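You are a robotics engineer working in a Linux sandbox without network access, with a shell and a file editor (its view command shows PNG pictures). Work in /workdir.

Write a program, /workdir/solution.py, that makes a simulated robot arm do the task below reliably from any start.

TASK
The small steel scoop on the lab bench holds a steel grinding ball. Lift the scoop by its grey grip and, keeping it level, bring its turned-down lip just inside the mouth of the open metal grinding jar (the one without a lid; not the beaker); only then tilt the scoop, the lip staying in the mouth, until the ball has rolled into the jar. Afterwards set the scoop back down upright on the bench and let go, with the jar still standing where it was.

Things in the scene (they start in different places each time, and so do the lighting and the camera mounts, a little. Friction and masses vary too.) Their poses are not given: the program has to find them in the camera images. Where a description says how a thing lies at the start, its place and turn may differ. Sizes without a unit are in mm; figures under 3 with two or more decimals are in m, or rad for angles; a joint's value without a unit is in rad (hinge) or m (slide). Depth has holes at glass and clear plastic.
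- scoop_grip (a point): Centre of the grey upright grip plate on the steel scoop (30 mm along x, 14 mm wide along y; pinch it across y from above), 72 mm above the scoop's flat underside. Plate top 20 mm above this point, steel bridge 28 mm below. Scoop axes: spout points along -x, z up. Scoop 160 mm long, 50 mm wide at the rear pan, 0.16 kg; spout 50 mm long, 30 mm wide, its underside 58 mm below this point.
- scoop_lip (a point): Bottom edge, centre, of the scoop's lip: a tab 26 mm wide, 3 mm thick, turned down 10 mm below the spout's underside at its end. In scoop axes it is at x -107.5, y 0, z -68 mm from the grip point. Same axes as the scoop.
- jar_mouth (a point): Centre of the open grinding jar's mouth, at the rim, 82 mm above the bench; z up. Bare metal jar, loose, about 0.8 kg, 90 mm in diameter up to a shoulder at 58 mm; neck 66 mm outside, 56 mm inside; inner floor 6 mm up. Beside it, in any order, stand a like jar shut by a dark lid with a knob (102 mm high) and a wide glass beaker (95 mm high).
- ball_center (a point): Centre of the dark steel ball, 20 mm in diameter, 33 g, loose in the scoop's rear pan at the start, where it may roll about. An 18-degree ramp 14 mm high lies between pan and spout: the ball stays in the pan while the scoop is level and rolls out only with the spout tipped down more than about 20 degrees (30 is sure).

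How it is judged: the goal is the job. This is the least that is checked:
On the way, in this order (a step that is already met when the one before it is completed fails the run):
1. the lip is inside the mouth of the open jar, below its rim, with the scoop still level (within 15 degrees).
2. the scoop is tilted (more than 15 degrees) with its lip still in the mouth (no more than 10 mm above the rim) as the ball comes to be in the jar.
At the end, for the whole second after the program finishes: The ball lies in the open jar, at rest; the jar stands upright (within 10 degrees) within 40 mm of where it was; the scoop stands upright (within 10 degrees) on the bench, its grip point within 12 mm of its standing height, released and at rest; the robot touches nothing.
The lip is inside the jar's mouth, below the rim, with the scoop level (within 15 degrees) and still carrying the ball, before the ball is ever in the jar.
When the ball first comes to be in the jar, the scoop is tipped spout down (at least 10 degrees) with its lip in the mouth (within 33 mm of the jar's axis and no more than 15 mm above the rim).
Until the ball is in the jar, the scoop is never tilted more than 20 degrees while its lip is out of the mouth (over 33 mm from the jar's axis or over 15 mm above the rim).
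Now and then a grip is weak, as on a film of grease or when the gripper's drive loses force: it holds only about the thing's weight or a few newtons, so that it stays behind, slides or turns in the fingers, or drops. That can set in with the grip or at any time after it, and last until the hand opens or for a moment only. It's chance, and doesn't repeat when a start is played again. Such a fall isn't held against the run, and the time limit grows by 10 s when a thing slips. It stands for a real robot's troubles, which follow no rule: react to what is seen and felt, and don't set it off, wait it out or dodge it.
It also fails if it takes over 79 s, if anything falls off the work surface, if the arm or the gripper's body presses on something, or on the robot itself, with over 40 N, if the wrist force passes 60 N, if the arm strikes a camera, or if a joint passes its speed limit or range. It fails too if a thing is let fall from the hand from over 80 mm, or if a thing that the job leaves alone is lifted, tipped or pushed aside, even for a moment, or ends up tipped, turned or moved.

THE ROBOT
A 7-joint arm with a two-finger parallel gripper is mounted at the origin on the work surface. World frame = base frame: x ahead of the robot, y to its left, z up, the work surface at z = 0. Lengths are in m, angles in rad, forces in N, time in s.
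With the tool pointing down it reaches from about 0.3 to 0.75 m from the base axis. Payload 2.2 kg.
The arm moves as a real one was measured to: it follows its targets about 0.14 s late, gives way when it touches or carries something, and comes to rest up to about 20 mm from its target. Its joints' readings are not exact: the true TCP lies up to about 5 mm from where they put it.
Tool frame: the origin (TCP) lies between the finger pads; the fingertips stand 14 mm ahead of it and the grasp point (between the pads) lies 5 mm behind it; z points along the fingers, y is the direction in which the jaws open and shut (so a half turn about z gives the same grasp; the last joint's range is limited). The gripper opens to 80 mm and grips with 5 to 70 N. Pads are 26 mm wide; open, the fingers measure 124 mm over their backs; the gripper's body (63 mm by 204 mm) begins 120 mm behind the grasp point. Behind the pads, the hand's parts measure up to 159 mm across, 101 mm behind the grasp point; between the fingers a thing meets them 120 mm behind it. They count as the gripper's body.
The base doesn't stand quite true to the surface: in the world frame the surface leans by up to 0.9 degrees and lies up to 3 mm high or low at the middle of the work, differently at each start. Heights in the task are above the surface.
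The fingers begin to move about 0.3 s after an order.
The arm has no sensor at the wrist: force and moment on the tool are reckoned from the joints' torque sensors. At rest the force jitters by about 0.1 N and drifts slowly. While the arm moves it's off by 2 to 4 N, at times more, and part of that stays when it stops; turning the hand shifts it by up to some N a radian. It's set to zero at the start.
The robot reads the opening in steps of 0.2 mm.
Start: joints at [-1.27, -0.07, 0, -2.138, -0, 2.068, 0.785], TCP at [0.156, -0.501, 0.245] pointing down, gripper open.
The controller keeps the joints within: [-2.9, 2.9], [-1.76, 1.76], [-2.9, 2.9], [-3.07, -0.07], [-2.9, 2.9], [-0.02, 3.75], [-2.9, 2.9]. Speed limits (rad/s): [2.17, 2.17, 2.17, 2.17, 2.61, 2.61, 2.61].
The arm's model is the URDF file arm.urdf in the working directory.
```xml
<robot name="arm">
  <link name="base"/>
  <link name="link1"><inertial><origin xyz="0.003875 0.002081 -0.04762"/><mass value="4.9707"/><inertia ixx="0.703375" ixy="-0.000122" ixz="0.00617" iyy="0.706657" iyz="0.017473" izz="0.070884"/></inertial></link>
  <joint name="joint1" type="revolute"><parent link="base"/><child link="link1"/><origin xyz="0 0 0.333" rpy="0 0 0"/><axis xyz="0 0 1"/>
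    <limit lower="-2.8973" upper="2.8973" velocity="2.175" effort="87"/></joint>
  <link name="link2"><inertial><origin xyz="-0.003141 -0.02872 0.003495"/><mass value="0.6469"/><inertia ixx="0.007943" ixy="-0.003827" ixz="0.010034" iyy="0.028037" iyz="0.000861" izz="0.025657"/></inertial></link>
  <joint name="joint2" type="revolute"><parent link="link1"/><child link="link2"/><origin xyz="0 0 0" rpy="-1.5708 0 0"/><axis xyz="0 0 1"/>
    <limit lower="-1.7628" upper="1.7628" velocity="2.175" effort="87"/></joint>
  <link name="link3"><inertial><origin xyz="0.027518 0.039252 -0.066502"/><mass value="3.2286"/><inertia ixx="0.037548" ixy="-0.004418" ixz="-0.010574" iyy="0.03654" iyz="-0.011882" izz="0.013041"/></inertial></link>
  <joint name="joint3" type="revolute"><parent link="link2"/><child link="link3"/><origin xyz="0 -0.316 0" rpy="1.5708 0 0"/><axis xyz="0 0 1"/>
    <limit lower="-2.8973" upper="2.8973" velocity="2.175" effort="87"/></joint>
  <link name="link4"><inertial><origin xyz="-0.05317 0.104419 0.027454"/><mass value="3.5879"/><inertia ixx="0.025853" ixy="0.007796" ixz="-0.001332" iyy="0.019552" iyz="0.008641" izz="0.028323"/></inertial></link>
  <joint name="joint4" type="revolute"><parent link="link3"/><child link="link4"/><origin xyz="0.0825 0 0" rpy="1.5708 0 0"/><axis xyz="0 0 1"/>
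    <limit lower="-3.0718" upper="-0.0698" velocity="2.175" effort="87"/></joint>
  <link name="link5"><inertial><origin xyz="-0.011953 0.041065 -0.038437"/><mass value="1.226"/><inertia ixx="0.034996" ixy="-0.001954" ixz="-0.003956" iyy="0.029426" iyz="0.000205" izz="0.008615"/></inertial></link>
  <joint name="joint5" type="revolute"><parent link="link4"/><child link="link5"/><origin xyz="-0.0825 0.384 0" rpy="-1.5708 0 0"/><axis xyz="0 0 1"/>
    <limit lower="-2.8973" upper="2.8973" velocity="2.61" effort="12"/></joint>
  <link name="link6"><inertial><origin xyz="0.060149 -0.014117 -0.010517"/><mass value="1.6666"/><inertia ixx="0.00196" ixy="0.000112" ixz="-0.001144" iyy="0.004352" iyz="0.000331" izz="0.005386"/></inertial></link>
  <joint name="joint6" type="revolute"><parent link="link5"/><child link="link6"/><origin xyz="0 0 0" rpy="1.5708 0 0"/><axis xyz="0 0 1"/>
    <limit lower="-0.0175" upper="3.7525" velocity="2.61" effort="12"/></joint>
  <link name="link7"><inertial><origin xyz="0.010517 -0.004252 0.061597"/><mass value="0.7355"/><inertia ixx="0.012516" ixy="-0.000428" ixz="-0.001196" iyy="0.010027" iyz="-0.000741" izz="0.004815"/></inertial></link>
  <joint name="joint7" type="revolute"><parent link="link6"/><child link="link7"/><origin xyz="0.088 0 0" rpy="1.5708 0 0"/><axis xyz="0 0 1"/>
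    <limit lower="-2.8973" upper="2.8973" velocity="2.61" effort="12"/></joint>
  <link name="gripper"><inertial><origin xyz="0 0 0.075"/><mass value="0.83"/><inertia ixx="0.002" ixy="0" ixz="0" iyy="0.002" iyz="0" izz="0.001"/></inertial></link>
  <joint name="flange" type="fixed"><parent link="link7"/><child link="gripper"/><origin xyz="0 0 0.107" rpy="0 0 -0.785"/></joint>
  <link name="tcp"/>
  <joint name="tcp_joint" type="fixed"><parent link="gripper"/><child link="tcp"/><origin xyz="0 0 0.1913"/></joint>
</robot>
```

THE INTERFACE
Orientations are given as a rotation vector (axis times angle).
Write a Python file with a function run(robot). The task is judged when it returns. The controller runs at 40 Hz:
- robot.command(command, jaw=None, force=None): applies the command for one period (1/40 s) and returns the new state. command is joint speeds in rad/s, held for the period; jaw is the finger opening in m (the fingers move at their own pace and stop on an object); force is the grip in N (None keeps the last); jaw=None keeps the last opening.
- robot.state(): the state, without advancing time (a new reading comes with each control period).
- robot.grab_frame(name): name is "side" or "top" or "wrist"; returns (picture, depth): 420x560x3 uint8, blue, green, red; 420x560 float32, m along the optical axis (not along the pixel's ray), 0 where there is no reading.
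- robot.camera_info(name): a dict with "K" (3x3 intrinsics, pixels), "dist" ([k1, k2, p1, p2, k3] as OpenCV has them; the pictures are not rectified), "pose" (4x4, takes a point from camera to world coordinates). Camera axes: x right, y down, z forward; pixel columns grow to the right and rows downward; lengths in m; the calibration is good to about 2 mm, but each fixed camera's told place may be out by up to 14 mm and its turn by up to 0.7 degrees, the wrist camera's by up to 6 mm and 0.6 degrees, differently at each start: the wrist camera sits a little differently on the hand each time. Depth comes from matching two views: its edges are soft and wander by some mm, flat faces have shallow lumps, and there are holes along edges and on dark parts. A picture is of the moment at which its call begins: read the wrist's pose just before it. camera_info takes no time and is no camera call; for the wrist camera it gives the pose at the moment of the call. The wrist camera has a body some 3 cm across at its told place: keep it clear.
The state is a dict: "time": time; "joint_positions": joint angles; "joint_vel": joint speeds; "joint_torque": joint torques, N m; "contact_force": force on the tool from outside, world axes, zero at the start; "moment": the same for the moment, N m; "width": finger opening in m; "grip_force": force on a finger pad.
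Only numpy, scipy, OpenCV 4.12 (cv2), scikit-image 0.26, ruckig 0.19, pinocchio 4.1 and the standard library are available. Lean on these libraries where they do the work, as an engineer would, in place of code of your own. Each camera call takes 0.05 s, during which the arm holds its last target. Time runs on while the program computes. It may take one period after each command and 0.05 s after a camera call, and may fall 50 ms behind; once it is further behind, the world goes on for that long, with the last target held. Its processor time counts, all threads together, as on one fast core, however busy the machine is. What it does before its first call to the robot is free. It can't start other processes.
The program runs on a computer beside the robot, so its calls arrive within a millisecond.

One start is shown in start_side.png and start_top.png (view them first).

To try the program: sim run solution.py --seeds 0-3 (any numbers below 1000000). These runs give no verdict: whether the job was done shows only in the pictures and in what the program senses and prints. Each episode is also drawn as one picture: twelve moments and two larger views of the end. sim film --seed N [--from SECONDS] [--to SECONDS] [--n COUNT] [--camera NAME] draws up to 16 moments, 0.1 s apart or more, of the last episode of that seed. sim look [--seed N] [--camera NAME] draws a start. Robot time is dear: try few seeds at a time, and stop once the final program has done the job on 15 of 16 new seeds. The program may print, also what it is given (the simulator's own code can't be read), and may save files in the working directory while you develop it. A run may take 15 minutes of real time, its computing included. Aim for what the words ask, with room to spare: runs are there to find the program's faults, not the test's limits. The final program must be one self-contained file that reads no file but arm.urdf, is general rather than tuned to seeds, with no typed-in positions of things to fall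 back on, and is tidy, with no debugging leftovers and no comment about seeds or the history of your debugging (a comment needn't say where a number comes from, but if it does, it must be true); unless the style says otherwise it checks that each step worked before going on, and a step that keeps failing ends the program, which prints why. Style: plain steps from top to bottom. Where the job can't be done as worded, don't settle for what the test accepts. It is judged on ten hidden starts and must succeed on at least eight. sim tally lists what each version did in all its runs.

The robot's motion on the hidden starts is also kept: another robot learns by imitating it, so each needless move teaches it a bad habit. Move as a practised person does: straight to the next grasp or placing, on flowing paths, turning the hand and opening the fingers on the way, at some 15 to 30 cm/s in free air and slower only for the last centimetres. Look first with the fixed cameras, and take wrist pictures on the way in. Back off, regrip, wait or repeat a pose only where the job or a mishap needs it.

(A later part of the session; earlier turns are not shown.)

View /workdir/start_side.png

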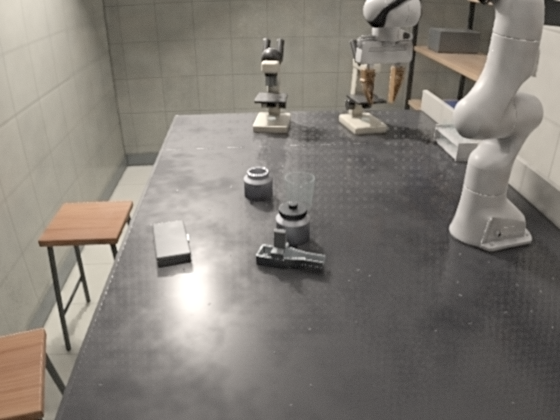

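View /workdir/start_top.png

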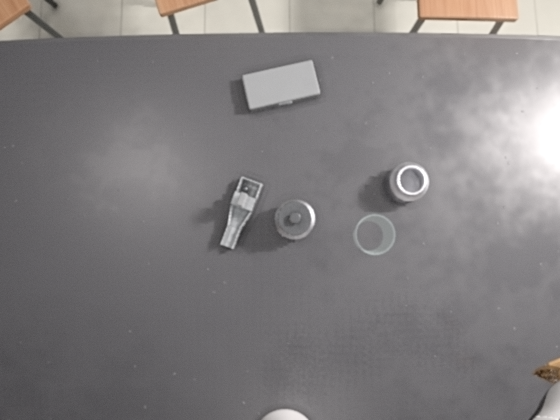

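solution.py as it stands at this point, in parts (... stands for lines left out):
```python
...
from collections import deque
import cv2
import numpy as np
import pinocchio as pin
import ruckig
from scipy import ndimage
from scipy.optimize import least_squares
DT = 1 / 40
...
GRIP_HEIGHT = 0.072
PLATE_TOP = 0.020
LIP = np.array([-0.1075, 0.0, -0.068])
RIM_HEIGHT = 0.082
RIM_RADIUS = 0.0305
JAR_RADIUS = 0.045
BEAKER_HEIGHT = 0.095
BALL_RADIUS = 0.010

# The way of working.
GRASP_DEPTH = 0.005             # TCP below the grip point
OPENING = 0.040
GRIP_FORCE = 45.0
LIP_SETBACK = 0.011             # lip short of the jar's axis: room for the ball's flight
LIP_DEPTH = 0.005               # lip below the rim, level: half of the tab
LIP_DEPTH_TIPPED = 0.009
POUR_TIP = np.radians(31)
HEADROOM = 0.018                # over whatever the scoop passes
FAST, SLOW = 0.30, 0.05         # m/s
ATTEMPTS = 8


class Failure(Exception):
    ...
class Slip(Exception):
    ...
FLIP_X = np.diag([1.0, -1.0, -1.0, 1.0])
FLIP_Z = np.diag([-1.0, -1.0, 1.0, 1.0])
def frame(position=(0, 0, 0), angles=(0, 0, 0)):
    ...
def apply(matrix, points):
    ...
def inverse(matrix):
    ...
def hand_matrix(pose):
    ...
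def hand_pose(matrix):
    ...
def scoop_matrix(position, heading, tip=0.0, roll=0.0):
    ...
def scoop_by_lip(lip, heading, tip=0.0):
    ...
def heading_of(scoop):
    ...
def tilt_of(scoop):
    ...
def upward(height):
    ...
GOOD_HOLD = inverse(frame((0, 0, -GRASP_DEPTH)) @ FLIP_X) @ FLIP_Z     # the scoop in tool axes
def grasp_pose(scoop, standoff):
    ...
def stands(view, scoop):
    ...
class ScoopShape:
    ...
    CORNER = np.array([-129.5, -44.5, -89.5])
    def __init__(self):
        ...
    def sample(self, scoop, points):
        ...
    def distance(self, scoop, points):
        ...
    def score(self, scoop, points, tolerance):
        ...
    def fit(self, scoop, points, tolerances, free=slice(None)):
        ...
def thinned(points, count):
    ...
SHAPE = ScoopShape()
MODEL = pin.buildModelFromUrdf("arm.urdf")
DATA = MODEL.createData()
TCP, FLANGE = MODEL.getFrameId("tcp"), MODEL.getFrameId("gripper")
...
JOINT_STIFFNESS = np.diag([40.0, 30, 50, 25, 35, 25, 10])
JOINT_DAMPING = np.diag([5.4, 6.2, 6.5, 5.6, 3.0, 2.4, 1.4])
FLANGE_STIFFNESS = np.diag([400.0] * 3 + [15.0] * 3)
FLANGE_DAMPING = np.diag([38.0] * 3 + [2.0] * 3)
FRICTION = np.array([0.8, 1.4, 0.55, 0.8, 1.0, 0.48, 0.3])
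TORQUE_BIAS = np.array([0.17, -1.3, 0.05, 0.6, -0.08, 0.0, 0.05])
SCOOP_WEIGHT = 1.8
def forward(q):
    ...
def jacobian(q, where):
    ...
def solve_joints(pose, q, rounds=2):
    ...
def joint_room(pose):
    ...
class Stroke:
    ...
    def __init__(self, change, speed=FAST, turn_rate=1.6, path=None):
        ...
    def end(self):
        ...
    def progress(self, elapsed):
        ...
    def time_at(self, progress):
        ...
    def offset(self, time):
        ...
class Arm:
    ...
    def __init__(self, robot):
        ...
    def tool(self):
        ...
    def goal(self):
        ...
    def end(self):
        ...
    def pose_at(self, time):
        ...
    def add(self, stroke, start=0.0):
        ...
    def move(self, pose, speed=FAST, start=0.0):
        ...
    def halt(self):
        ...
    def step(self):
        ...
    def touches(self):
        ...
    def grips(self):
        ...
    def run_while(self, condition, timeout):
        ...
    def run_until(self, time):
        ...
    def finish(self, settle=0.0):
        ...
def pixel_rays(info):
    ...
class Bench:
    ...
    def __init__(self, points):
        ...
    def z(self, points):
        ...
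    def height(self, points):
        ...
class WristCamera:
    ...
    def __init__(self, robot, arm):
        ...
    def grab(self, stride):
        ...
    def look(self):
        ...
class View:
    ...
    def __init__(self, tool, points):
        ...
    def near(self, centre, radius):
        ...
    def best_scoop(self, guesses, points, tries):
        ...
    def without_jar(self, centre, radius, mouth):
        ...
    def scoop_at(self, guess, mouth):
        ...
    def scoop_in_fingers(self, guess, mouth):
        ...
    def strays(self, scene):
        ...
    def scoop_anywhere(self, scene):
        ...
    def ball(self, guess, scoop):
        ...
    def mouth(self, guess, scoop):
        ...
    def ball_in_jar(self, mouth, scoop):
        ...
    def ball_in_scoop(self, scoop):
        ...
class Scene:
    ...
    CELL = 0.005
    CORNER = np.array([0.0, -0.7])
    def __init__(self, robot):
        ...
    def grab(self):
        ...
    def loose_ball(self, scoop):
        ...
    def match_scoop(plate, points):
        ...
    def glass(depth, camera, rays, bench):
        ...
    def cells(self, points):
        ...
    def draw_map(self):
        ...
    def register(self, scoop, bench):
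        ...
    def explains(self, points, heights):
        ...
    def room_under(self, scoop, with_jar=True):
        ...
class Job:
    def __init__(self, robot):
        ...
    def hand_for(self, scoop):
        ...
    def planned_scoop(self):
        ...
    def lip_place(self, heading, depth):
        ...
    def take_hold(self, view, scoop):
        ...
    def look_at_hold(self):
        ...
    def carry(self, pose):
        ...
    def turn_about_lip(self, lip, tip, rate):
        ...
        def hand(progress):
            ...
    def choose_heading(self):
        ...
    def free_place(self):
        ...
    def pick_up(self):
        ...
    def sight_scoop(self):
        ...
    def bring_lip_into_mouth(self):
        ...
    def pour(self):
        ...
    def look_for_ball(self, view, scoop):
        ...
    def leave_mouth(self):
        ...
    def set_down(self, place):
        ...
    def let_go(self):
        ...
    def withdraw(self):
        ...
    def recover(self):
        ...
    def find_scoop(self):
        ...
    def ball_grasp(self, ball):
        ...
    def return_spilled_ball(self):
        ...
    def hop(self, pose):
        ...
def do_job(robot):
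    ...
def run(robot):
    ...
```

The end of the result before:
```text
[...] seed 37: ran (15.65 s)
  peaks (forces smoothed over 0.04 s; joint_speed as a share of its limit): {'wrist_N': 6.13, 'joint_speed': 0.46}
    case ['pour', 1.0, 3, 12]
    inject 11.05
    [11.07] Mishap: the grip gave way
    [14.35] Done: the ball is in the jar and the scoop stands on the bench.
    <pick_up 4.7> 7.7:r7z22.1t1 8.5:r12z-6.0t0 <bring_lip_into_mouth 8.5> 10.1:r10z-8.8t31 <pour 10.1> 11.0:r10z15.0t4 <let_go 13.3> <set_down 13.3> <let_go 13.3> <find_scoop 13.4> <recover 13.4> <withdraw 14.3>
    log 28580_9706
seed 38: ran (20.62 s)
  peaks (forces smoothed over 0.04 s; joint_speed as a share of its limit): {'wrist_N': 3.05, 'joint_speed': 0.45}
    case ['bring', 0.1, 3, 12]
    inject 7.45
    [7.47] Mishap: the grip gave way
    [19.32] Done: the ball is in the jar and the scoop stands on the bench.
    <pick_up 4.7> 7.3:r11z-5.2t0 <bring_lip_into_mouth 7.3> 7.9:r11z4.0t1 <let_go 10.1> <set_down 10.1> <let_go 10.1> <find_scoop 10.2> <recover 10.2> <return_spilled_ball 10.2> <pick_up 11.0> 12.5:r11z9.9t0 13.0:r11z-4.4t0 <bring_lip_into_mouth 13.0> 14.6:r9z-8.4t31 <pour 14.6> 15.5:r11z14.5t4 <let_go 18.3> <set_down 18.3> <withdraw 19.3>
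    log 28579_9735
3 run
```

```bash
cd /workdir; sim run solution.py --seeds 200-207 | grep -v printed
```

```text
seed 200: ran (14.75 s)
  peaks (forces smoothed over 0.04 s; joint_speed as a share of its limit): {'wrist_N': 3.35, 'joint_speed': 0.54}
    Mishap: the grip gave way
    Done: the ball is in the jar and the scoop stands on the bench.
seed 201: ran (16.15 s)
  peaks (forces smoothed over 0.04 s; joint_speed as a share of its limit): {'wrist_N': 3.51, 'joint_speed': 0.61}
    Done: the ball is in the jar and the scoop stands on the bench.
seed 202: ran (14.42 s)
  peaks (forces smoothed over 0.04 s; joint_speed as a share of its limit): {'wrist_N': 2.96, 'joint_speed': 0.68}
    Done: the ball is in the jar and the scoop stands on the bench.
seed 203: ran (17.32 s)
  peaks (forces smoothed over 0.04 s; joint_speed as a share of its limit): {'wrist_N': 3.13, 'joint_speed': 0.45}
    Done: the ball is in the jar and the scoop stands on the bench.
seed 204: ran (14.82 s)
  peaks (forces smoothed over 0.04 s; joint_speed as a share of its limit): {'wrist_N': 3.25, 'joint_speed': 0.55}
    Done: the ball is in the jar and the scoop stands on the bench.
seed 205: ran (16.32 s)
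  peaks (forces smoothed over 0.04 s; joint_speed as a share of its limit): {'wrist_N': 3.81, 'joint_speed': 0.55}
    Done: the ball is in the jar and the scoop stands on the bench.
seed 206: ran (17.15 s)
  peaks (forces smoothed over 0.04 s; joint_speed as a share of its limit): {'wrist_N': 3.24, 'joint_speed': 0.45}
    Done: the ball is in the jar and the scoop stands on the bench.
seed 207: ran (17.52 s)
  peaks (forces smoothed over 0.04 s; joint_speed as a share of its limit): {'wrist_N': 3.59, 'joint_speed': 0.53}
    Mishap: the grip gave way
    Mishap: the grip gave way
    Done: the ball is in the jar and the scoop stands on the bench.
seed 200 drawn, picture: /workdir/pics/film_102_200.png
seed 201 drawn, picture: /workdir/pics/film_102_201.png
seed 202 drawn, picture: /workdir/pics/film_102_202.png
seed 203 drawn, picture: /workdir/pics/film_102_203.png
seed 204 drawn, picture: /workdir/pics/film_102_204.png
seed 205 drawn, picture: /workdir/pics/film_102_205.png
seed 206 drawn, picture: /workdir/pics/film_102_206.png
seed 207 drawn, picture: /workdir/pics/film_102_207.png
8 run
```

```bash
cd /workdir; cat > dev/ends.py <<'E'
import sys,cv2,glob,numpy as np
r=[]
for k in range(int(sys.argv[1]),int(sys.argv[1])+8):
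    im=cv2.imread(sorted(glob.glob(f'pics/film_*_{k}.png'))[-1]);e=im[675:]
    r.append(cv2.putText(np.hstack([cv2.resize(e[:,:600],(373,280)),cv2.resize(e[110:320,790:1130],(453,280))]),str(k),(5,50),0,.8,(0,255,255),2))
cv2.imwrite('dev/a.png',np.vstack([np.hstack(r[i:i+2]) for i in range(0,8,2)]))
E
python3 dev/ends.py 200; sim film --seed 203 --from 7.2 --to 11.7 --n 16 --camera wrist
```

View /workdir/dev/a.png

```text
picture: /workdir/pics/part_1_203.png
```

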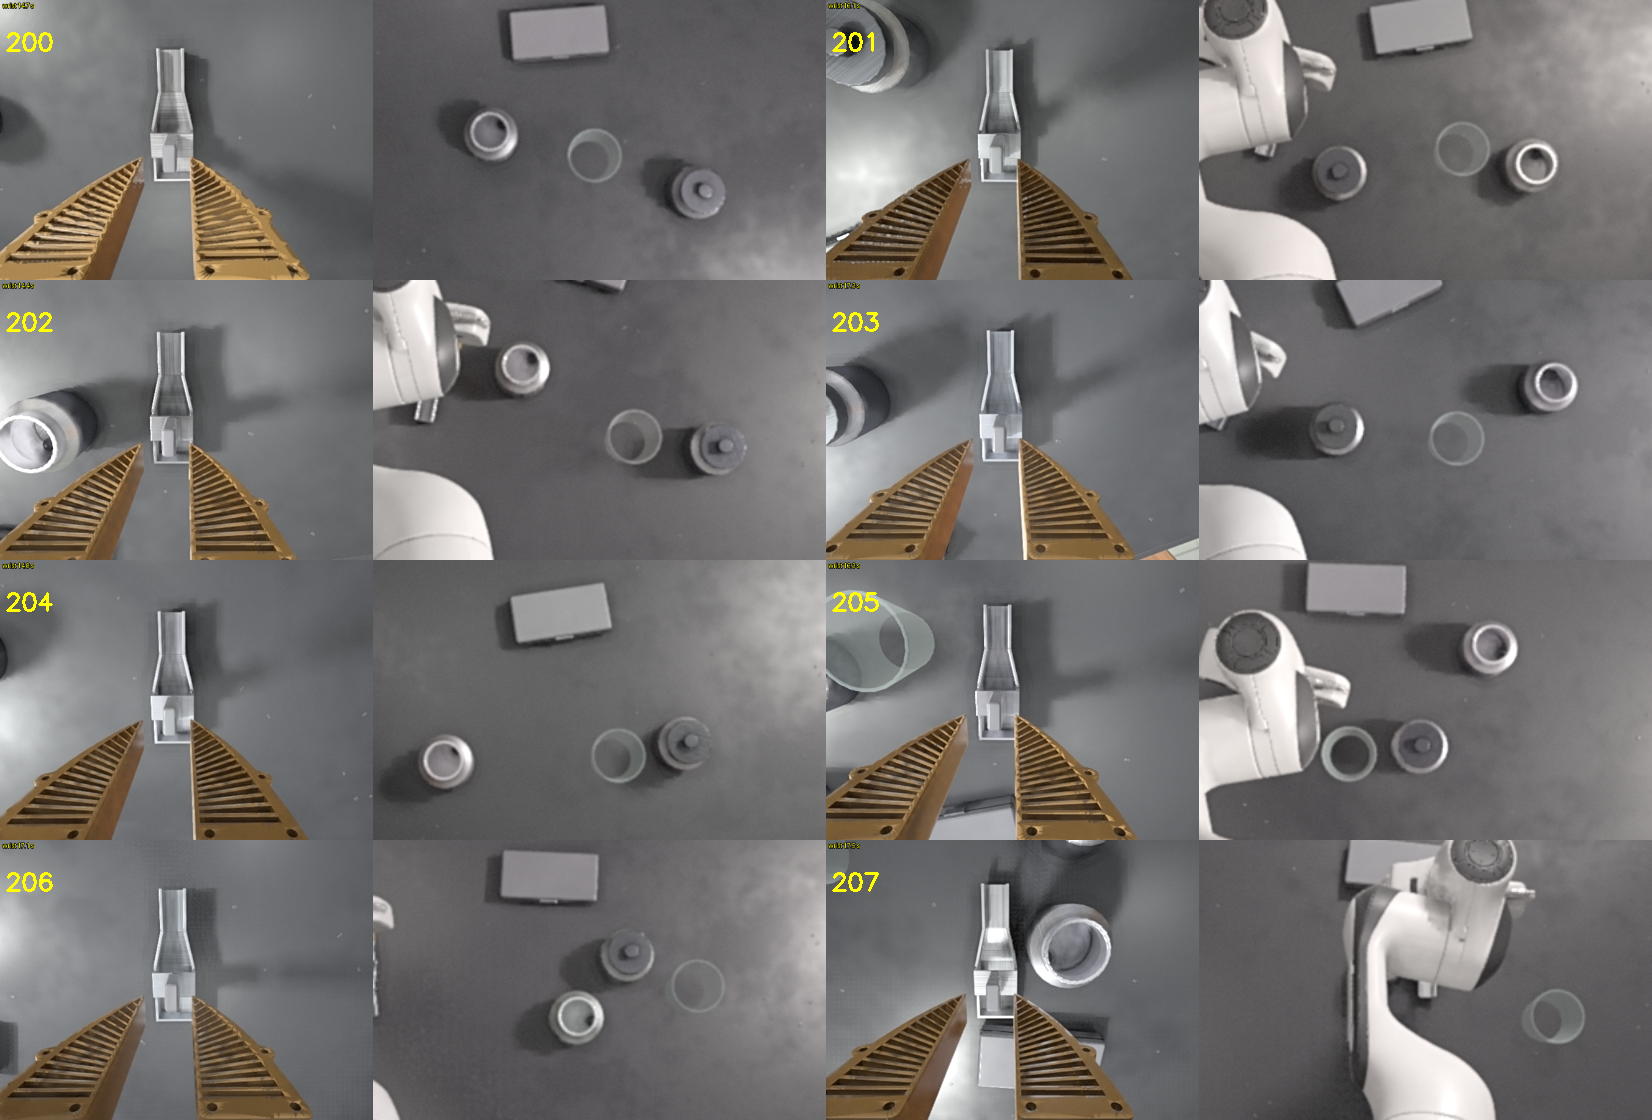

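```bash
cd /workdir; sim film --seed 207 --from 8.5 --to 16 --n 16 --camera wrist; ls -t pics | head -2
```

View /workdir/pics/part_1_203.png

```text
picture: /workdir/pics/part_2_207.png
part_2_207.png
part_1_203.png
```

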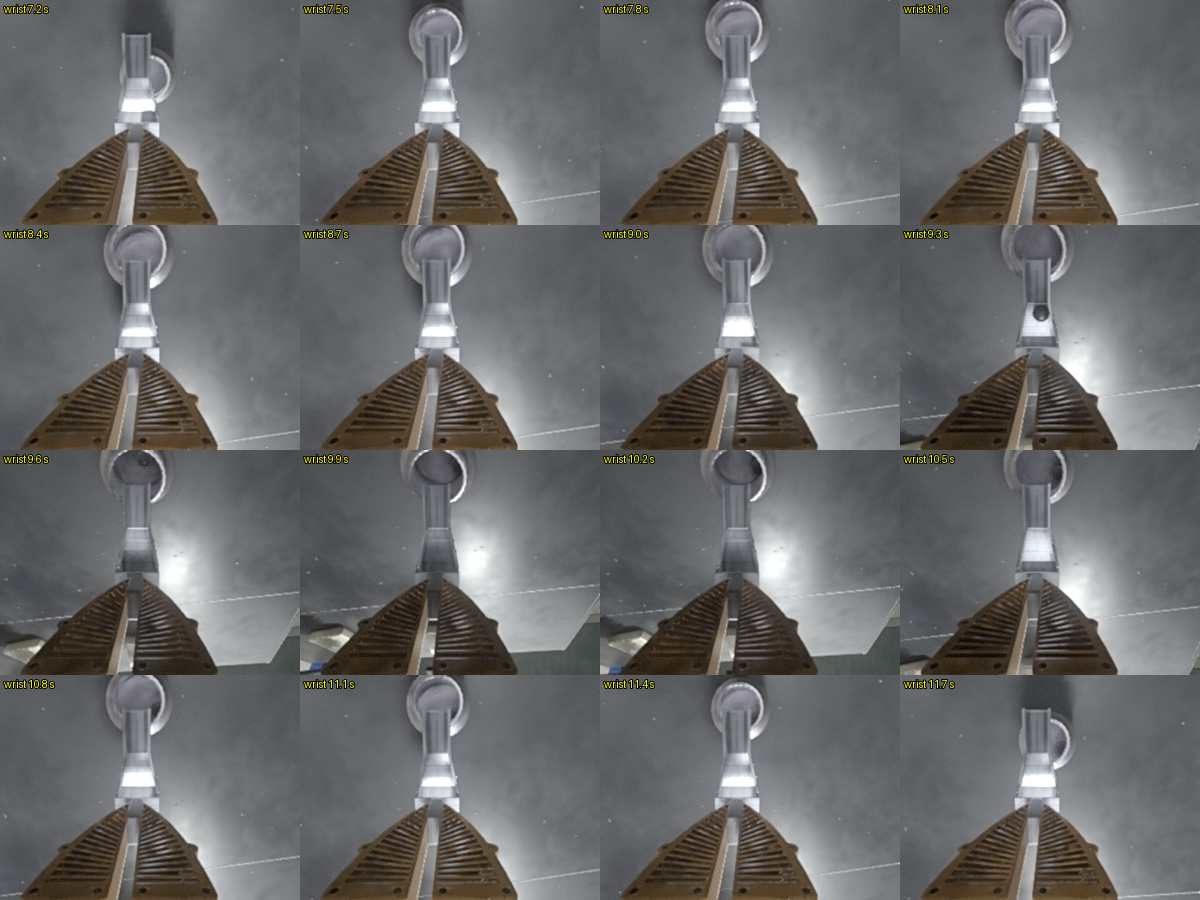

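View /workdir/pics/part_2_207.png

```bash
cd /workdir; sim run solution.py --seeds 208-215 | grep -v -e printed -e drawn; python3 dev/ends.py 208
```

View /workdir/dev/a.png

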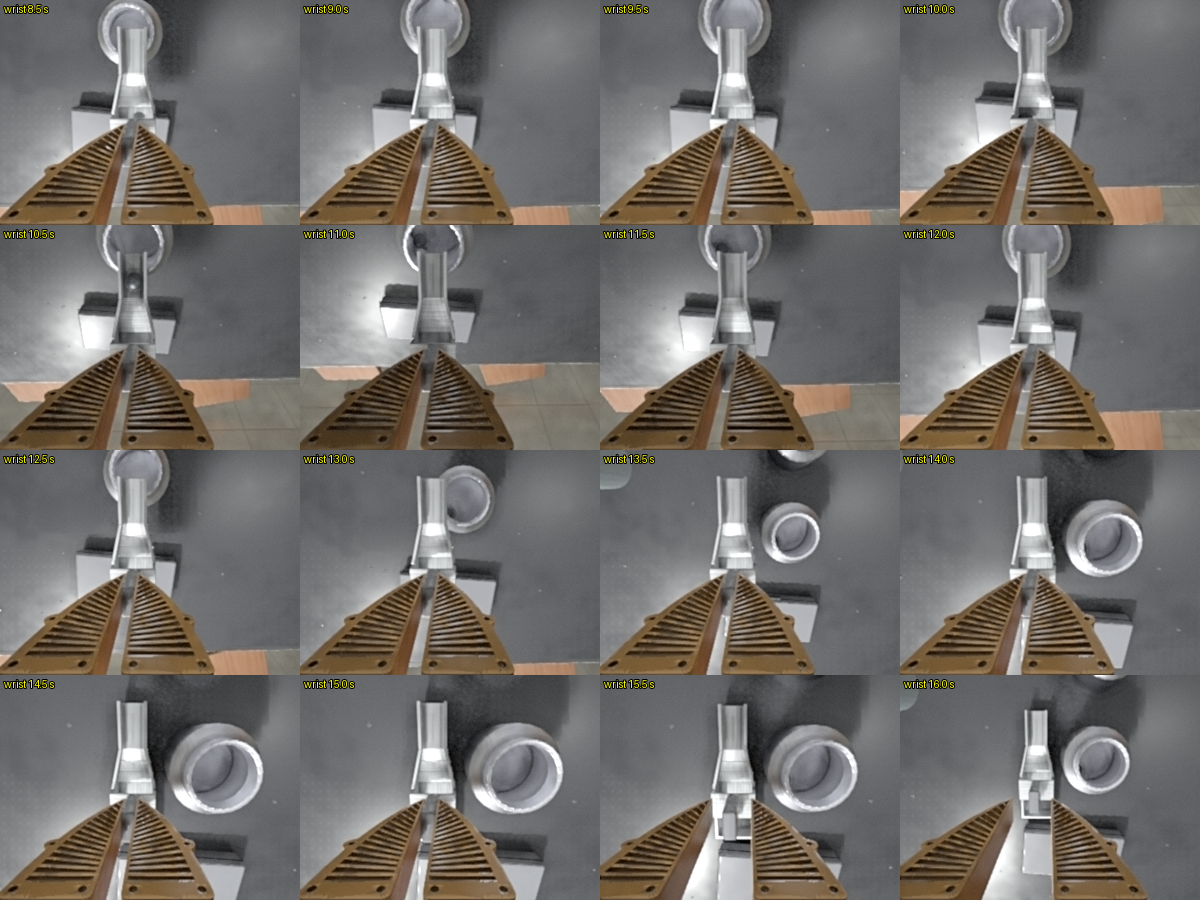

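```text
seed 208: ran (16.32 s)
  peaks (forces smoothed over 0.04 s; joint_speed as a share of its limit): {'wrist_N': 3.71, 'joint_speed': 0.46}
    Done: the ball is in the jar and the scoop stands on the bench.
seed 209: ran (16.17 s)
  peaks (forces smoothed over 0.04 s; joint_speed as a share of its limit): {'wrist_N': 3.56, 'joint_speed': 0.6}
    Done: the ball is in the jar and the scoop stands on the bench.
seed 210: ran (16.75 s)
  peaks (forces smoothed over 0.04 s; joint_speed as a share of its limit): {'wrist_N': 3.04, 'joint_speed': 0.44}
    Done: the ball is in the jar and the scoop stands on the bench.
seed 211: ran (16.75 s)
  peaks (forces smoothed over 0.04 s; joint_speed as a share of its limit): {'wrist_N': 4.37, 'joint_speed': 0.46}
    Done: the ball is in the jar and the scoop stands on the bench.
seed 212: ran (15.75 s)
  peaks (forces smoothed over 0.04 s; joint_speed as a share of its limit): {'wrist_N': 3.1, 'joint_speed': 0.48}
    Done: the ball is in the jar and the scoop stands on the bench.
seed 213: ran (16.6 s)
  peaks (forces smoothed over 0.04 s; joint_speed as a share of its limit): {'wrist_N': 3.04, 'joint_speed': 0.56}
    Done: the ball is in the jar and the scoop stands on the bench.
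seed 214: ran (18.97 s)
  peaks (forces smoothed over 0.04 s; joint_speed as a share of its limit): {'wrist_N': 3.64, 'joint_speed': 0.63}
    Done: the ball is in the jar and the scoop stands on the bench.
seed 215: ran (18.07 s)
  peaks (forces smoothed over 0.04 s; joint_speed as a share of its limit): {'wrist_N': 3.2, 'joint_speed': 0.55}
    Done: the ball is in the jar and the scoop stands on the bench.
8 run
```

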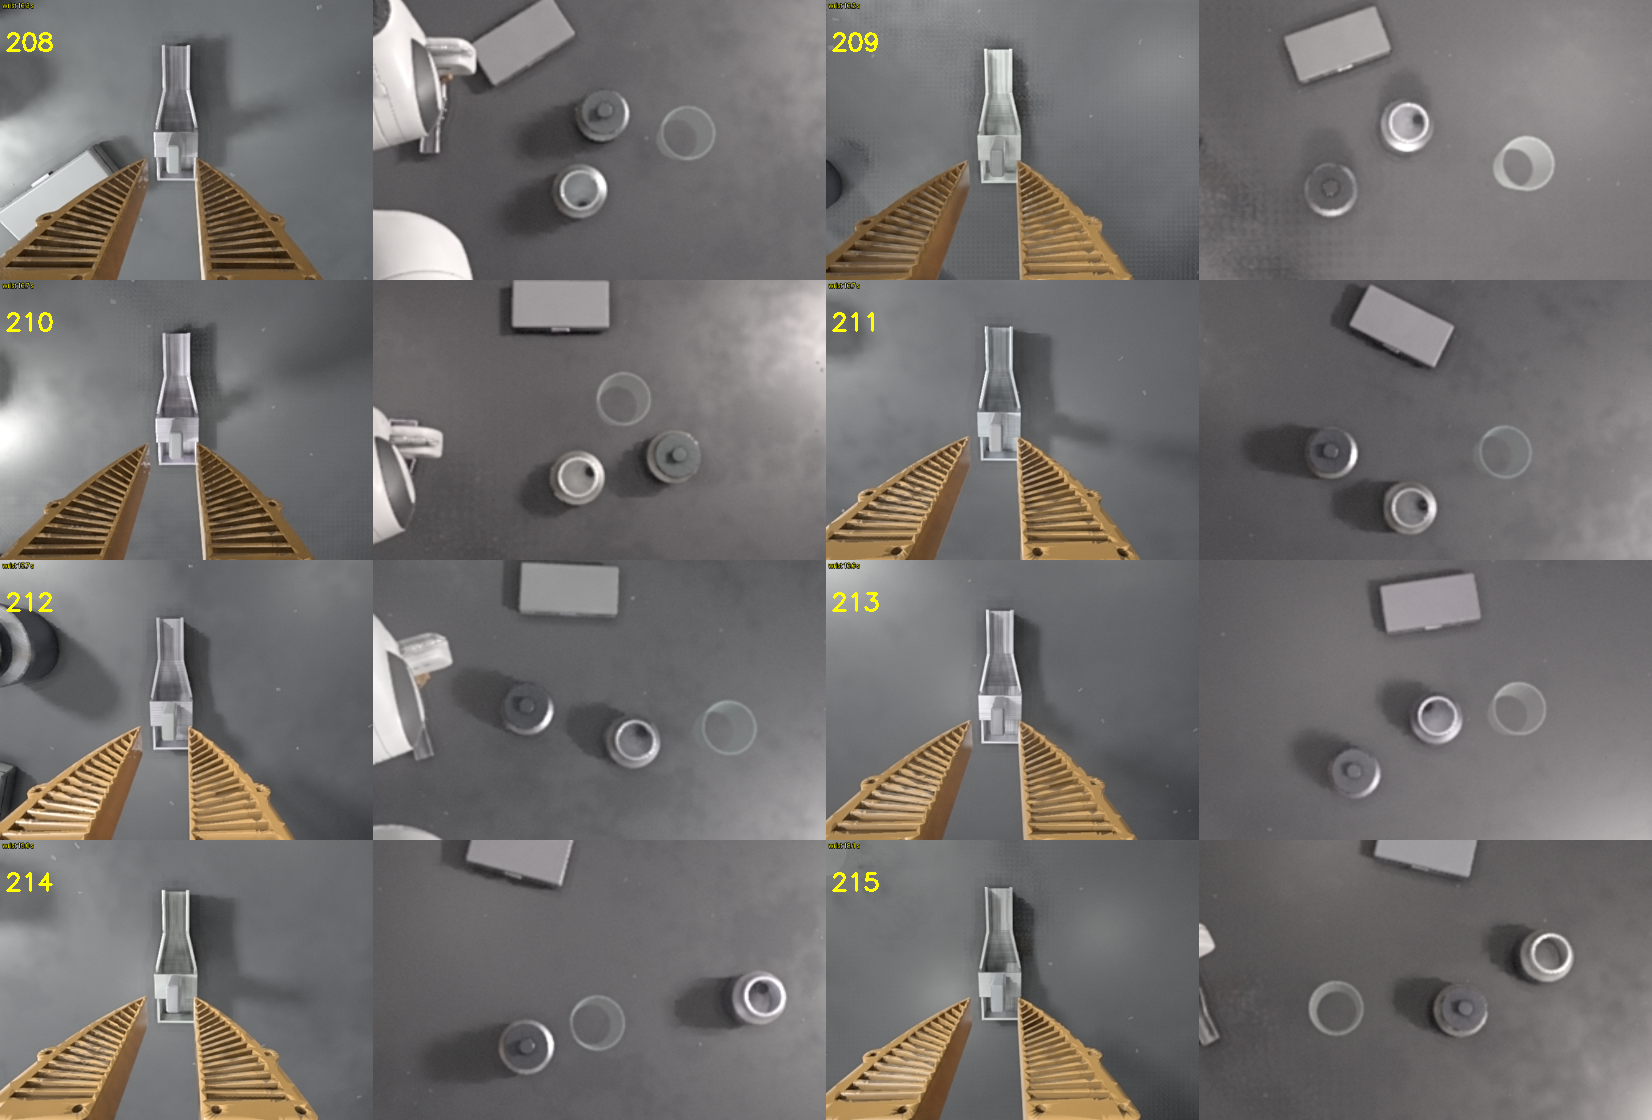

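```bash
cd /workdir; sim film --seed 215 --from 9.4 --to 12.7 --n 12 --camera wrist; cp pics/$(ls -t pics | head -1) dev/a.png; sim tally solution.py | tail -8; grep -n -i -e seed -e 'open(' -e 'print(' solution.py
```

View /workdir/dev/a.png

```text
picture: /workdir/pics/part_3_215.png
version 4, dev/wrap.py: 11 runs, on seeds 0-10; peak wrist force 7 N, highest fall 74 mm, largest shift of a thing to be left alone 0 mm
version 5, dev/passive.py: 12 runs, on seeds 11-22; peak wrist force 8 N, highest fall 61 mm, largest shift of a thing to be left alone 1 mm
version 6, dev/wrap.py: 4 runs, on seeds 23-26; peak wrist force 4 N, highest fall 71 mm, largest shift of a thing to be left alone 0 mm
version 7, dev/drop.py: 17 runs, on seeds 27-38; peak wrist force 6 N, highest fall 102 mm, largest shift of a thing to be left alone 12 mm
version 8, dev/spill.py: 2 runs, on seeds 0,4; peak wrist force 8 N, highest fall 28 mm, largest shift of a thing to be left alone 0 mm
version 9, dev/spill.py: 2 runs, on seeds 0,4; peak wrist force 7 N, highest fall 53 mm, largest shift of a thing to be left alone 0 mm
version 10, dev/plan.py: 32 runs, on seeds 100-131; peak wrist force 0 N, highest fall 0 mm, largest shift of a thing to be left alone 0 mm
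version 11, solution.py as it stands: 16 runs, on seeds 200-215; peak wrist force 4 N, highest fall 79 mm, largest shift of a thing to be left alone 0 mm
1038:            print("Mishap:", slip)
1047:        print("Stopped:", reason)
1050:        print("Done: the ball is in the jar and the scoop stands on the bench.")
1052:        print("Stopped: the scoop is empty, but the ball was seen neither in the jar nor on the bench")
```

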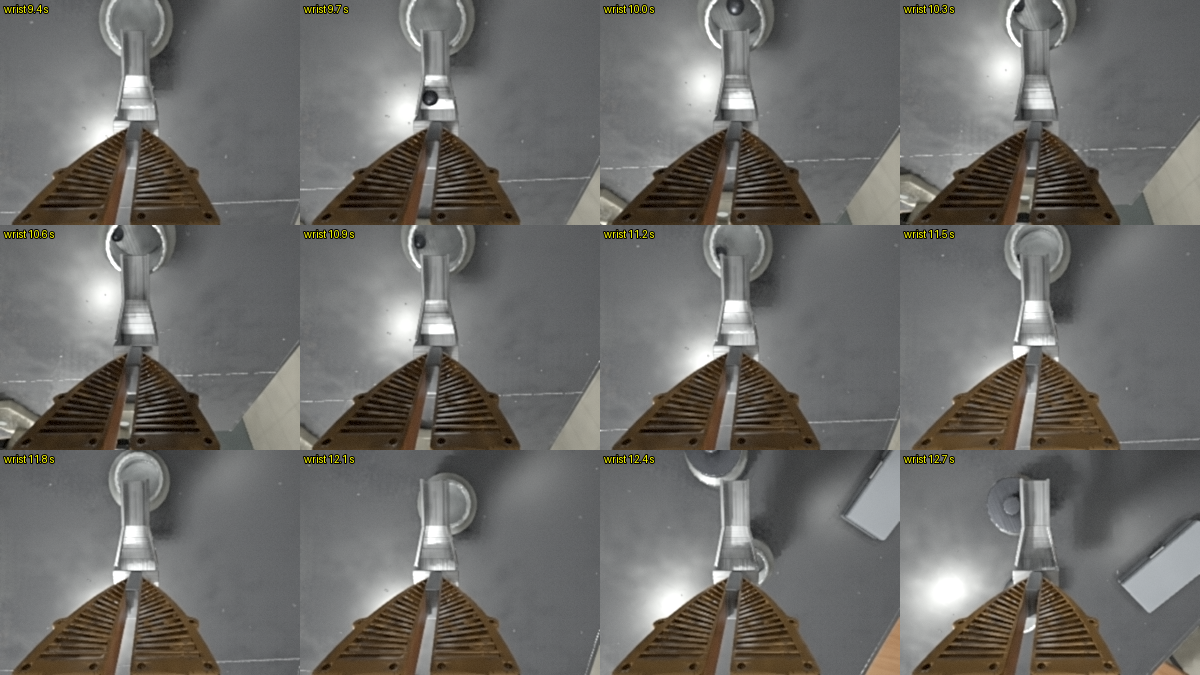

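```bash
cd /workdir; sim tally; sim tally solution.py | head -5
```

```text
version 1, dev/cap.py: 1 runs, on seeds 0; peak wrist force 0 N, highest fall 0 mm, largest shift of a thing to be left alone 0 mm
version 2, dev/cap.py: 11 runs, on seeds 1-11; peak wrist force 0 N, highest fall 0 mm, largest shift of a thing to be left alone 0 mm
version 3, dev/exp1.py: 2 runs, on seeds 0-1; peak wrist force 7 N, highest fall 2 mm, largest shift of a thing to be left alone 0 mm
version 4, dev/wrap.py: 11 runs, on seeds 0-10; peak wrist force 7 N, highest fall 74 mm, largest shift of a thing to be left alone 0 mm
version 5, dev/passive.py: 12 runs, on seeds 11-22; peak wrist force 8 N, highest fall 61 mm, largest shift of a thing to be left alone 1 mm
version 6, dev/wrap.py: 4 runs, on seeds 23-26; peak wrist force 4 N, highest fall 71 mm, largest shift of a thing to be left alone 0 mm
version 7, dev/drop.py: 17 runs, on seeds 27-38; peak wrist force 6 N, highest fall 102 mm, largest shift of a thing to be left alone 12 mm
version 8, dev/spill.py: 2 runs, on seeds 0,4; peak wrist force 8 N, highest fall 28 mm, largest shift of a thing to be left alone 0 mm
version 9, dev/spill.py: 2 runs, on seeds 0,4; peak wrist force 7 N, highest fall 53 mm, largest shift of a thing to be left alone 0 mm
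version 10, dev/plan.py: 32 runs, on seeds 100-131; peak wrist force 0 N, highest fall 0 mm, largest shift of a thing to be left alone 0 mm
version 11, solution.py as it stands: 16 runs, on seeds 200-215; peak wrist force 4 N, highest fall 79 mm, largest shift of a thing to be left alone 0 mm
version 1, dev/cap.py: 1 runs, on seeds 0; peak wrist force 0 N, highest fall 0 mm, largest shift of a thing to be left alone 0 mm
version 2, dev/cap.py: 11 runs, on seeds 1-11; peak wrist force 0 N, highest fall 0 mm, largest shift of a thing to be left alone 0 mm
version 3, dev/exp1.py: 2 runs, on seeds 0-1; peak wrist force 7 N, highest fall 2 mm, largest shift of a thing to be left alone 0 mm
version 4, dev/wrap.py: 11 runs, on seeds 0-10; peak wrist force 7 N, highest fall 74 mm, largest shift of a thing to be left alone 0 mm
version 5, dev/passive.py: 12 runs, on seeds 11-22; peak wrist force 8 N, highest fall 61 mm, largest shift of a thing to be left alone 1 mm
```

```bash
cd /workdir; sed -i 's/^LIP_SETBACK = 0.011 /LIP_SETBACK = 0.009 /; s/^LIP_DEPTH_TIPPED = 0.009/LIP_DEPTH_TIPPED = 0.014        # deeper as the spout rises off the rim: a shorter fall for the ball/' solution.py; sed -n 30,45p solution.py; sim run solution.py --seeds 300-307 | grep -v -e printed -e drawn; sim tally | tail -1; python3 dev/ends.py 300
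```

View /workdir/dev/a.png

```text
# The way of working.
GRASP_DEPTH = 0.005             # TCP below the grip point
OPENING = 0.040
GRIP_FORCE = 45.0
LIP_SETBACK = 0.009             # lip short of the jar's axis: room for the ball's flight
LIP_DEPTH = 0.005               # lip below the rim, level: half of the tab
LIP_DEPTH_TIPPED = 0.014        # deeper as the spout rises off the rim: a shorter fall for the ball
POUR_TIP = np.radians(31)
HEADROOM = 0.018                # over whatever the scoop passes
FAST, SLOW = 0.30, 0.05         # m/s
ATTEMPTS = 8


class Failure(Exception):
    """The job cannot go on."""

seed 300: ran (16.77 s)
  peaks (forces smoothed over 0.04 s; joint_speed as a share of its limit): {'wrist_N': 3.21, 'joint_speed': 0.41}
    Done: the ball is in the jar and the scoop stands on the bench.
seed 301: ran (16.77 s)
  peaks (forces smoothed over 0.04 s; joint_speed as a share of its limit): {'wrist_N': 3.59, 'joint_speed': 0.48}
    Done: the ball is in the jar and the scoop stands on the bench.
seed 302: ran (14.62 s)
  peaks (forces smoothed over 0.04 s; joint_speed as a share of its limit): {'wrist_N': 3.49, 'joint_speed': 0.56}
    Done: the ball is in the jar and the scoop stands on the bench.
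seed 303: ran (16.8 s)
  peaks (forces smoothed over 0.04 s; joint_speed as a share of its limit): {'wrist_N': 3.05, 'joint_speed': 0.62}
    Done: the ball is in the jar and the scoop stands on the bench.
seed 304: ran (17.95 s)
  peaks (forces smoothed over 0.04 s; joint_speed as a share of its limit): {'wrist_N': 3.31, 'joint_speed': 0.59}
    Done: the ball is in the jar and the scoop stands on the bench.
seed 305: ran (18.45 s)
  peaks (forces smoothed over 0.04 s; joint_speed as a share of its limit): {'wrist_N': 3.49, 'joint_speed': 0.45}
    Mishap: the grip gave way
    Done: the ball is in the jar and the scoop stands on the bench.
seed 306: ran (14.5 s)
  peaks (forces smoothed over 0.04 s; joint_speed as a share of its limit): {'wrist_N': 4.8, 'joint_speed': 0.46}
    Done: the ball is in the jar and the scoop stands on the bench.
seed 307: ran (16.7 s)
  peaks (forces smoothed over 0.04 s; joint_speed as a share of its limit): {'wrist_N': 3.28, 'joint_speed': 0.64}
    Done: the ball is in the jar and the scoop stands on the bench.
8 run
version 12, solution.py as it stands: 8 runs, on seeds 300-307; peak wrist force 5 N, highest fall 82 mm, largest shift of a thing to be left alone 0 mm
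```

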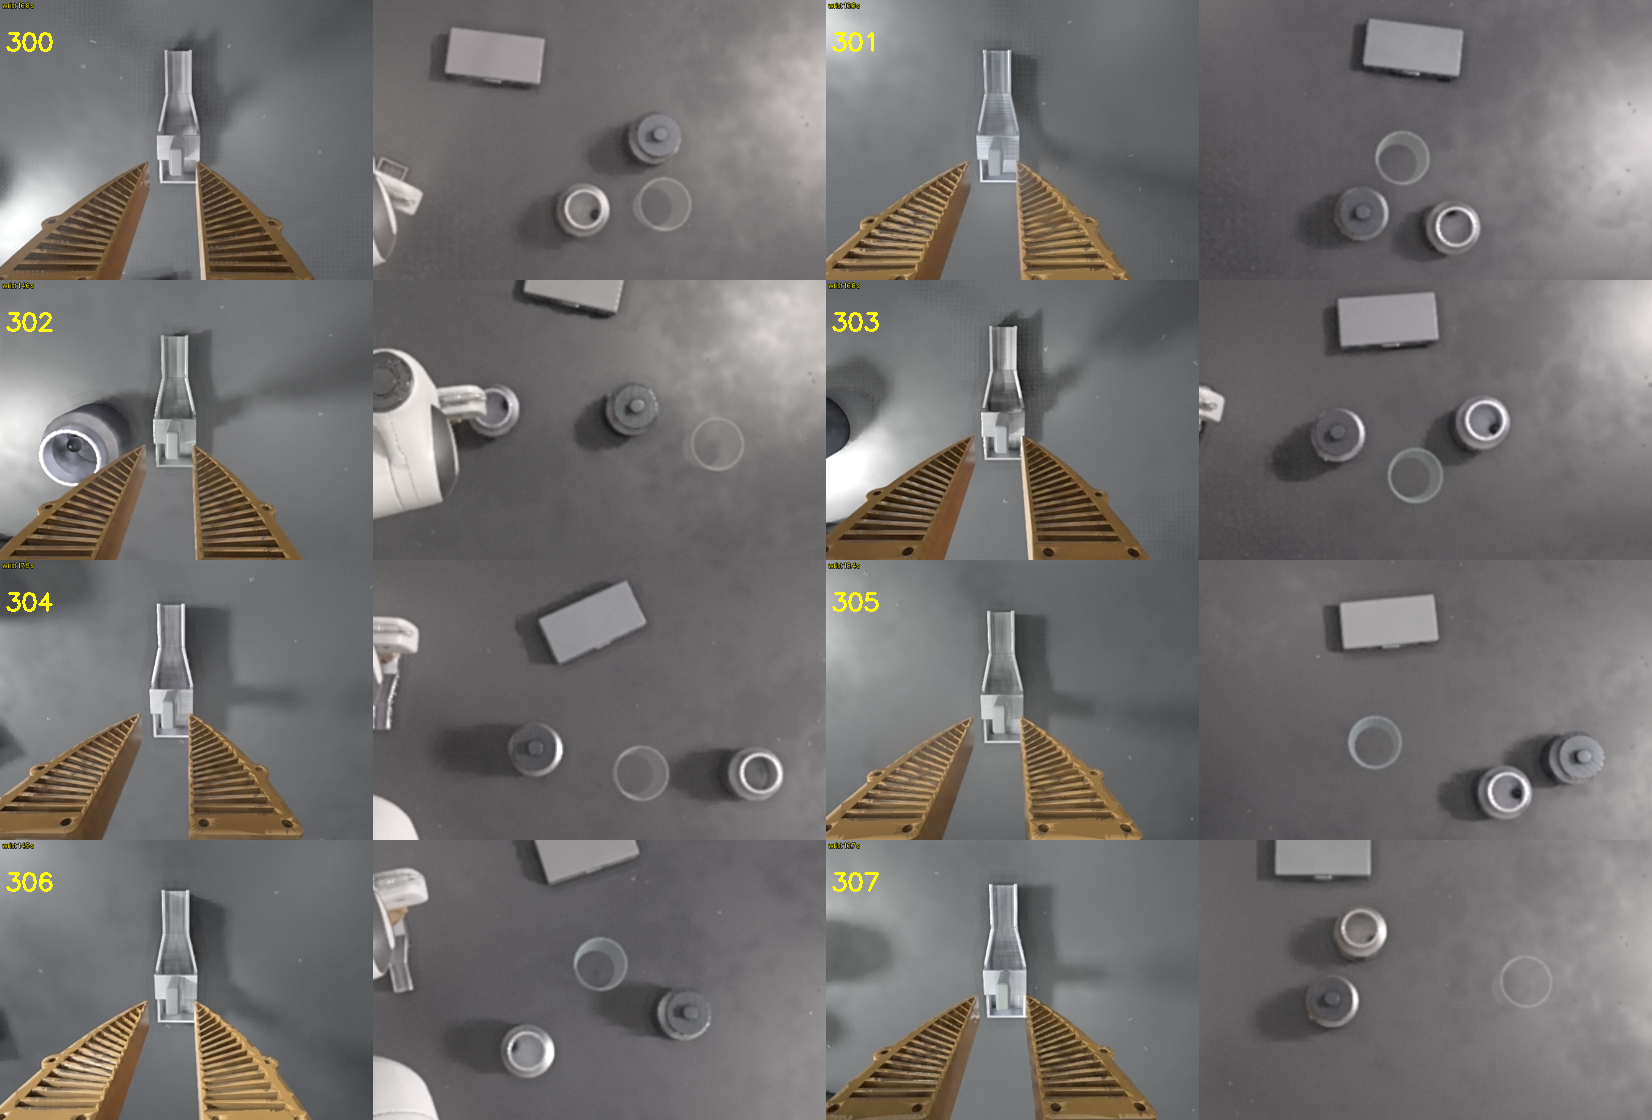

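```bash
cd /workdir; sim run solution.py --seeds 308-315 | grep -v -e printed -e drawn; sim tally | tail -1; python3 dev/ends.py 308; sim film --seed 304 --from 9.6 --to 11.7 --n 8 --camera wrist; cp pics/$(ls -t pics | head -1) dev/b.png
```

View /workdir/dev/a.png

View /workdir/dev/b.png

```text
seed 308: ran (14.4 s)
  peaks (forces smoothed over 0.04 s; joint_speed as a share of its limit): {'wrist_N': 3.43, 'joint_speed': 0.65}
    Done: the ball is in the jar and the scoop stands on the bench.
seed 309: ran (14.1 s)
  peaks (forces smoothed over 0.04 s; joint_speed as a share of its limit): {'wrist_N': 3.84, 'joint_speed': 0.59}
    Done: the ball is in the jar and the scoop stands on the bench.
seed 310: ran (16.17 s)
  peaks (forces smoothed over 0.04 s; joint_speed as a share of its limit): {'wrist_N': 3.69, 'joint_speed': 0.52}
    Mishap: the grip gave way
    Done: the ball is in the jar and the scoop stands on the bench.
seed 311: ran (14.47 s)
  peaks (forces smoothed over 0.04 s; joint_speed as a share of its limit): {'wrist_N': 3.49, 'joint_speed': 0.47}
    Done: the ball is in the jar and the scoop stands on the bench.
seed 312: ran (16.22 s)
  peaks (forces smoothed over 0.04 s; joint_speed as a share of its limit): {'wrist_N': 3.4, 'joint_speed': 0.48}
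    Done: the ball is in the jar and the scoop stands on the bench.
seed 313: ran (17.65 s)
  peaks (forces smoothed over 0.04 s; joint_speed as a share of its limit): {'wrist_N': 3.37, 'joint_speed': 0.54}
    Done: the ball is in the jar and the scoop stands on the bench.
seed 314: ran (13.72 s)
  peaks (forces smoothed over 0.04 s; joint_speed as a share of its limit): {'wrist_N': 3.39, 'joint_speed': 0.48}
    Done: the ball is in the jar and the scoop stands on the bench.
seed 315: ran (14.75 s)
  peaks (forces smoothed over 0.04 s; joint_speed as a share of its limit): {'wrist_N': 4.19, 'joint_speed': 0.72}
    Done: the ball is in the jar and the scoop stands on the bench.
8 run
version 12, solution.py as it stands: 16 runs, on seeds 300-315; peak wrist force 5 N, highest fall 82 mm, largest shift of a thing to be left alone 0 mm
picture: /workdir/pics/part_4_304.png
```

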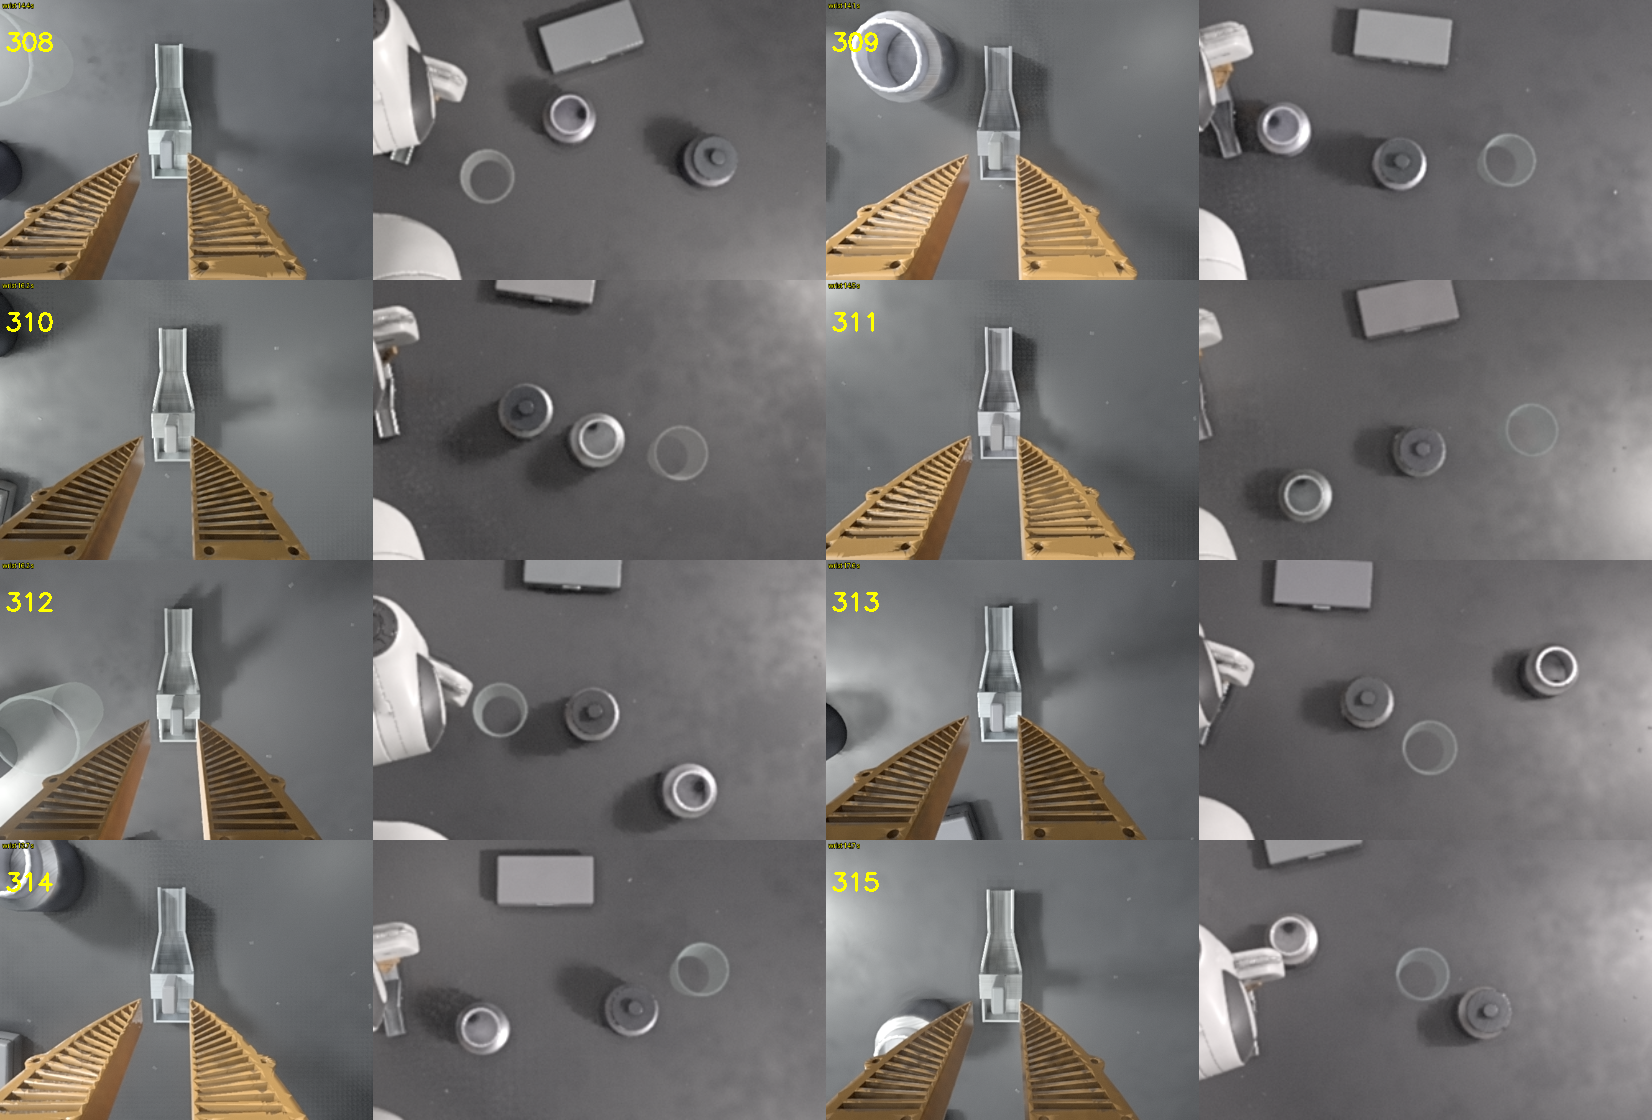

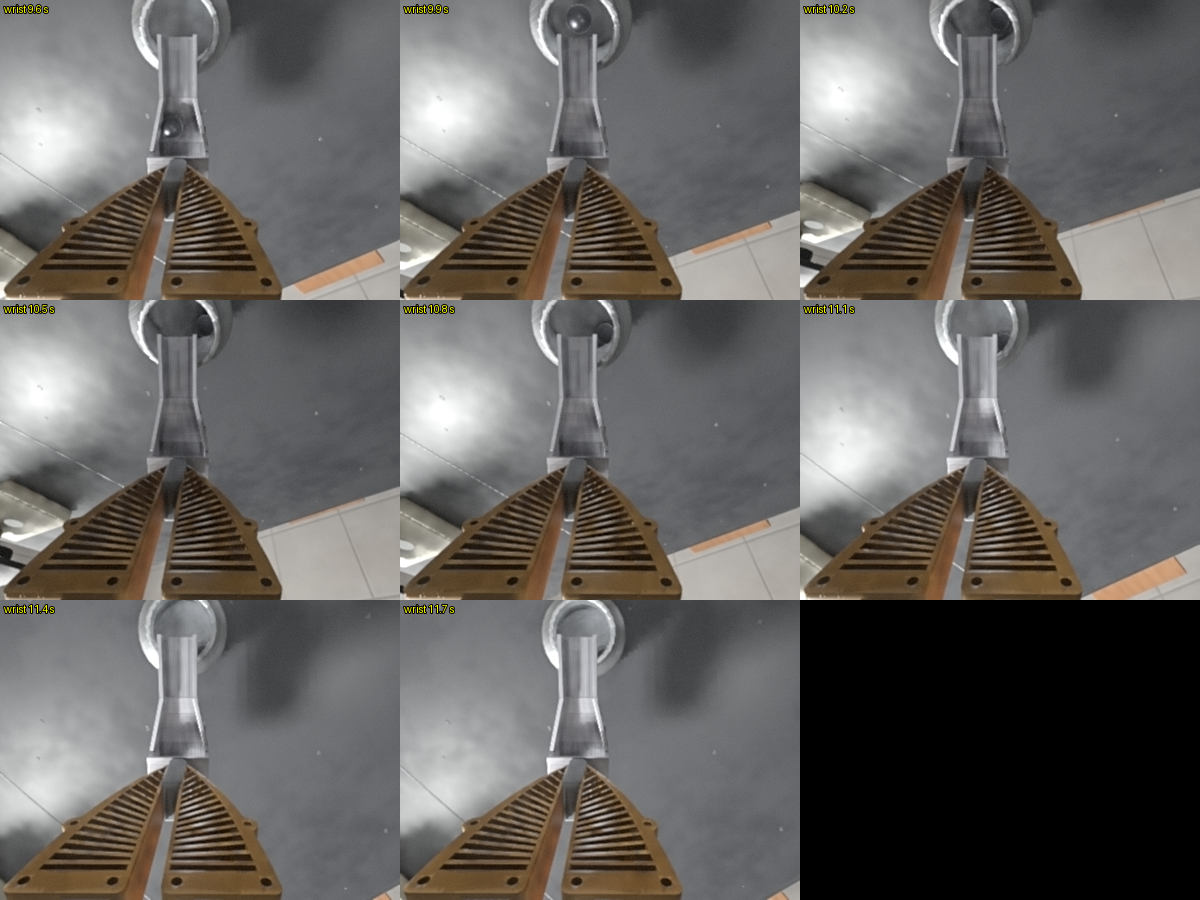

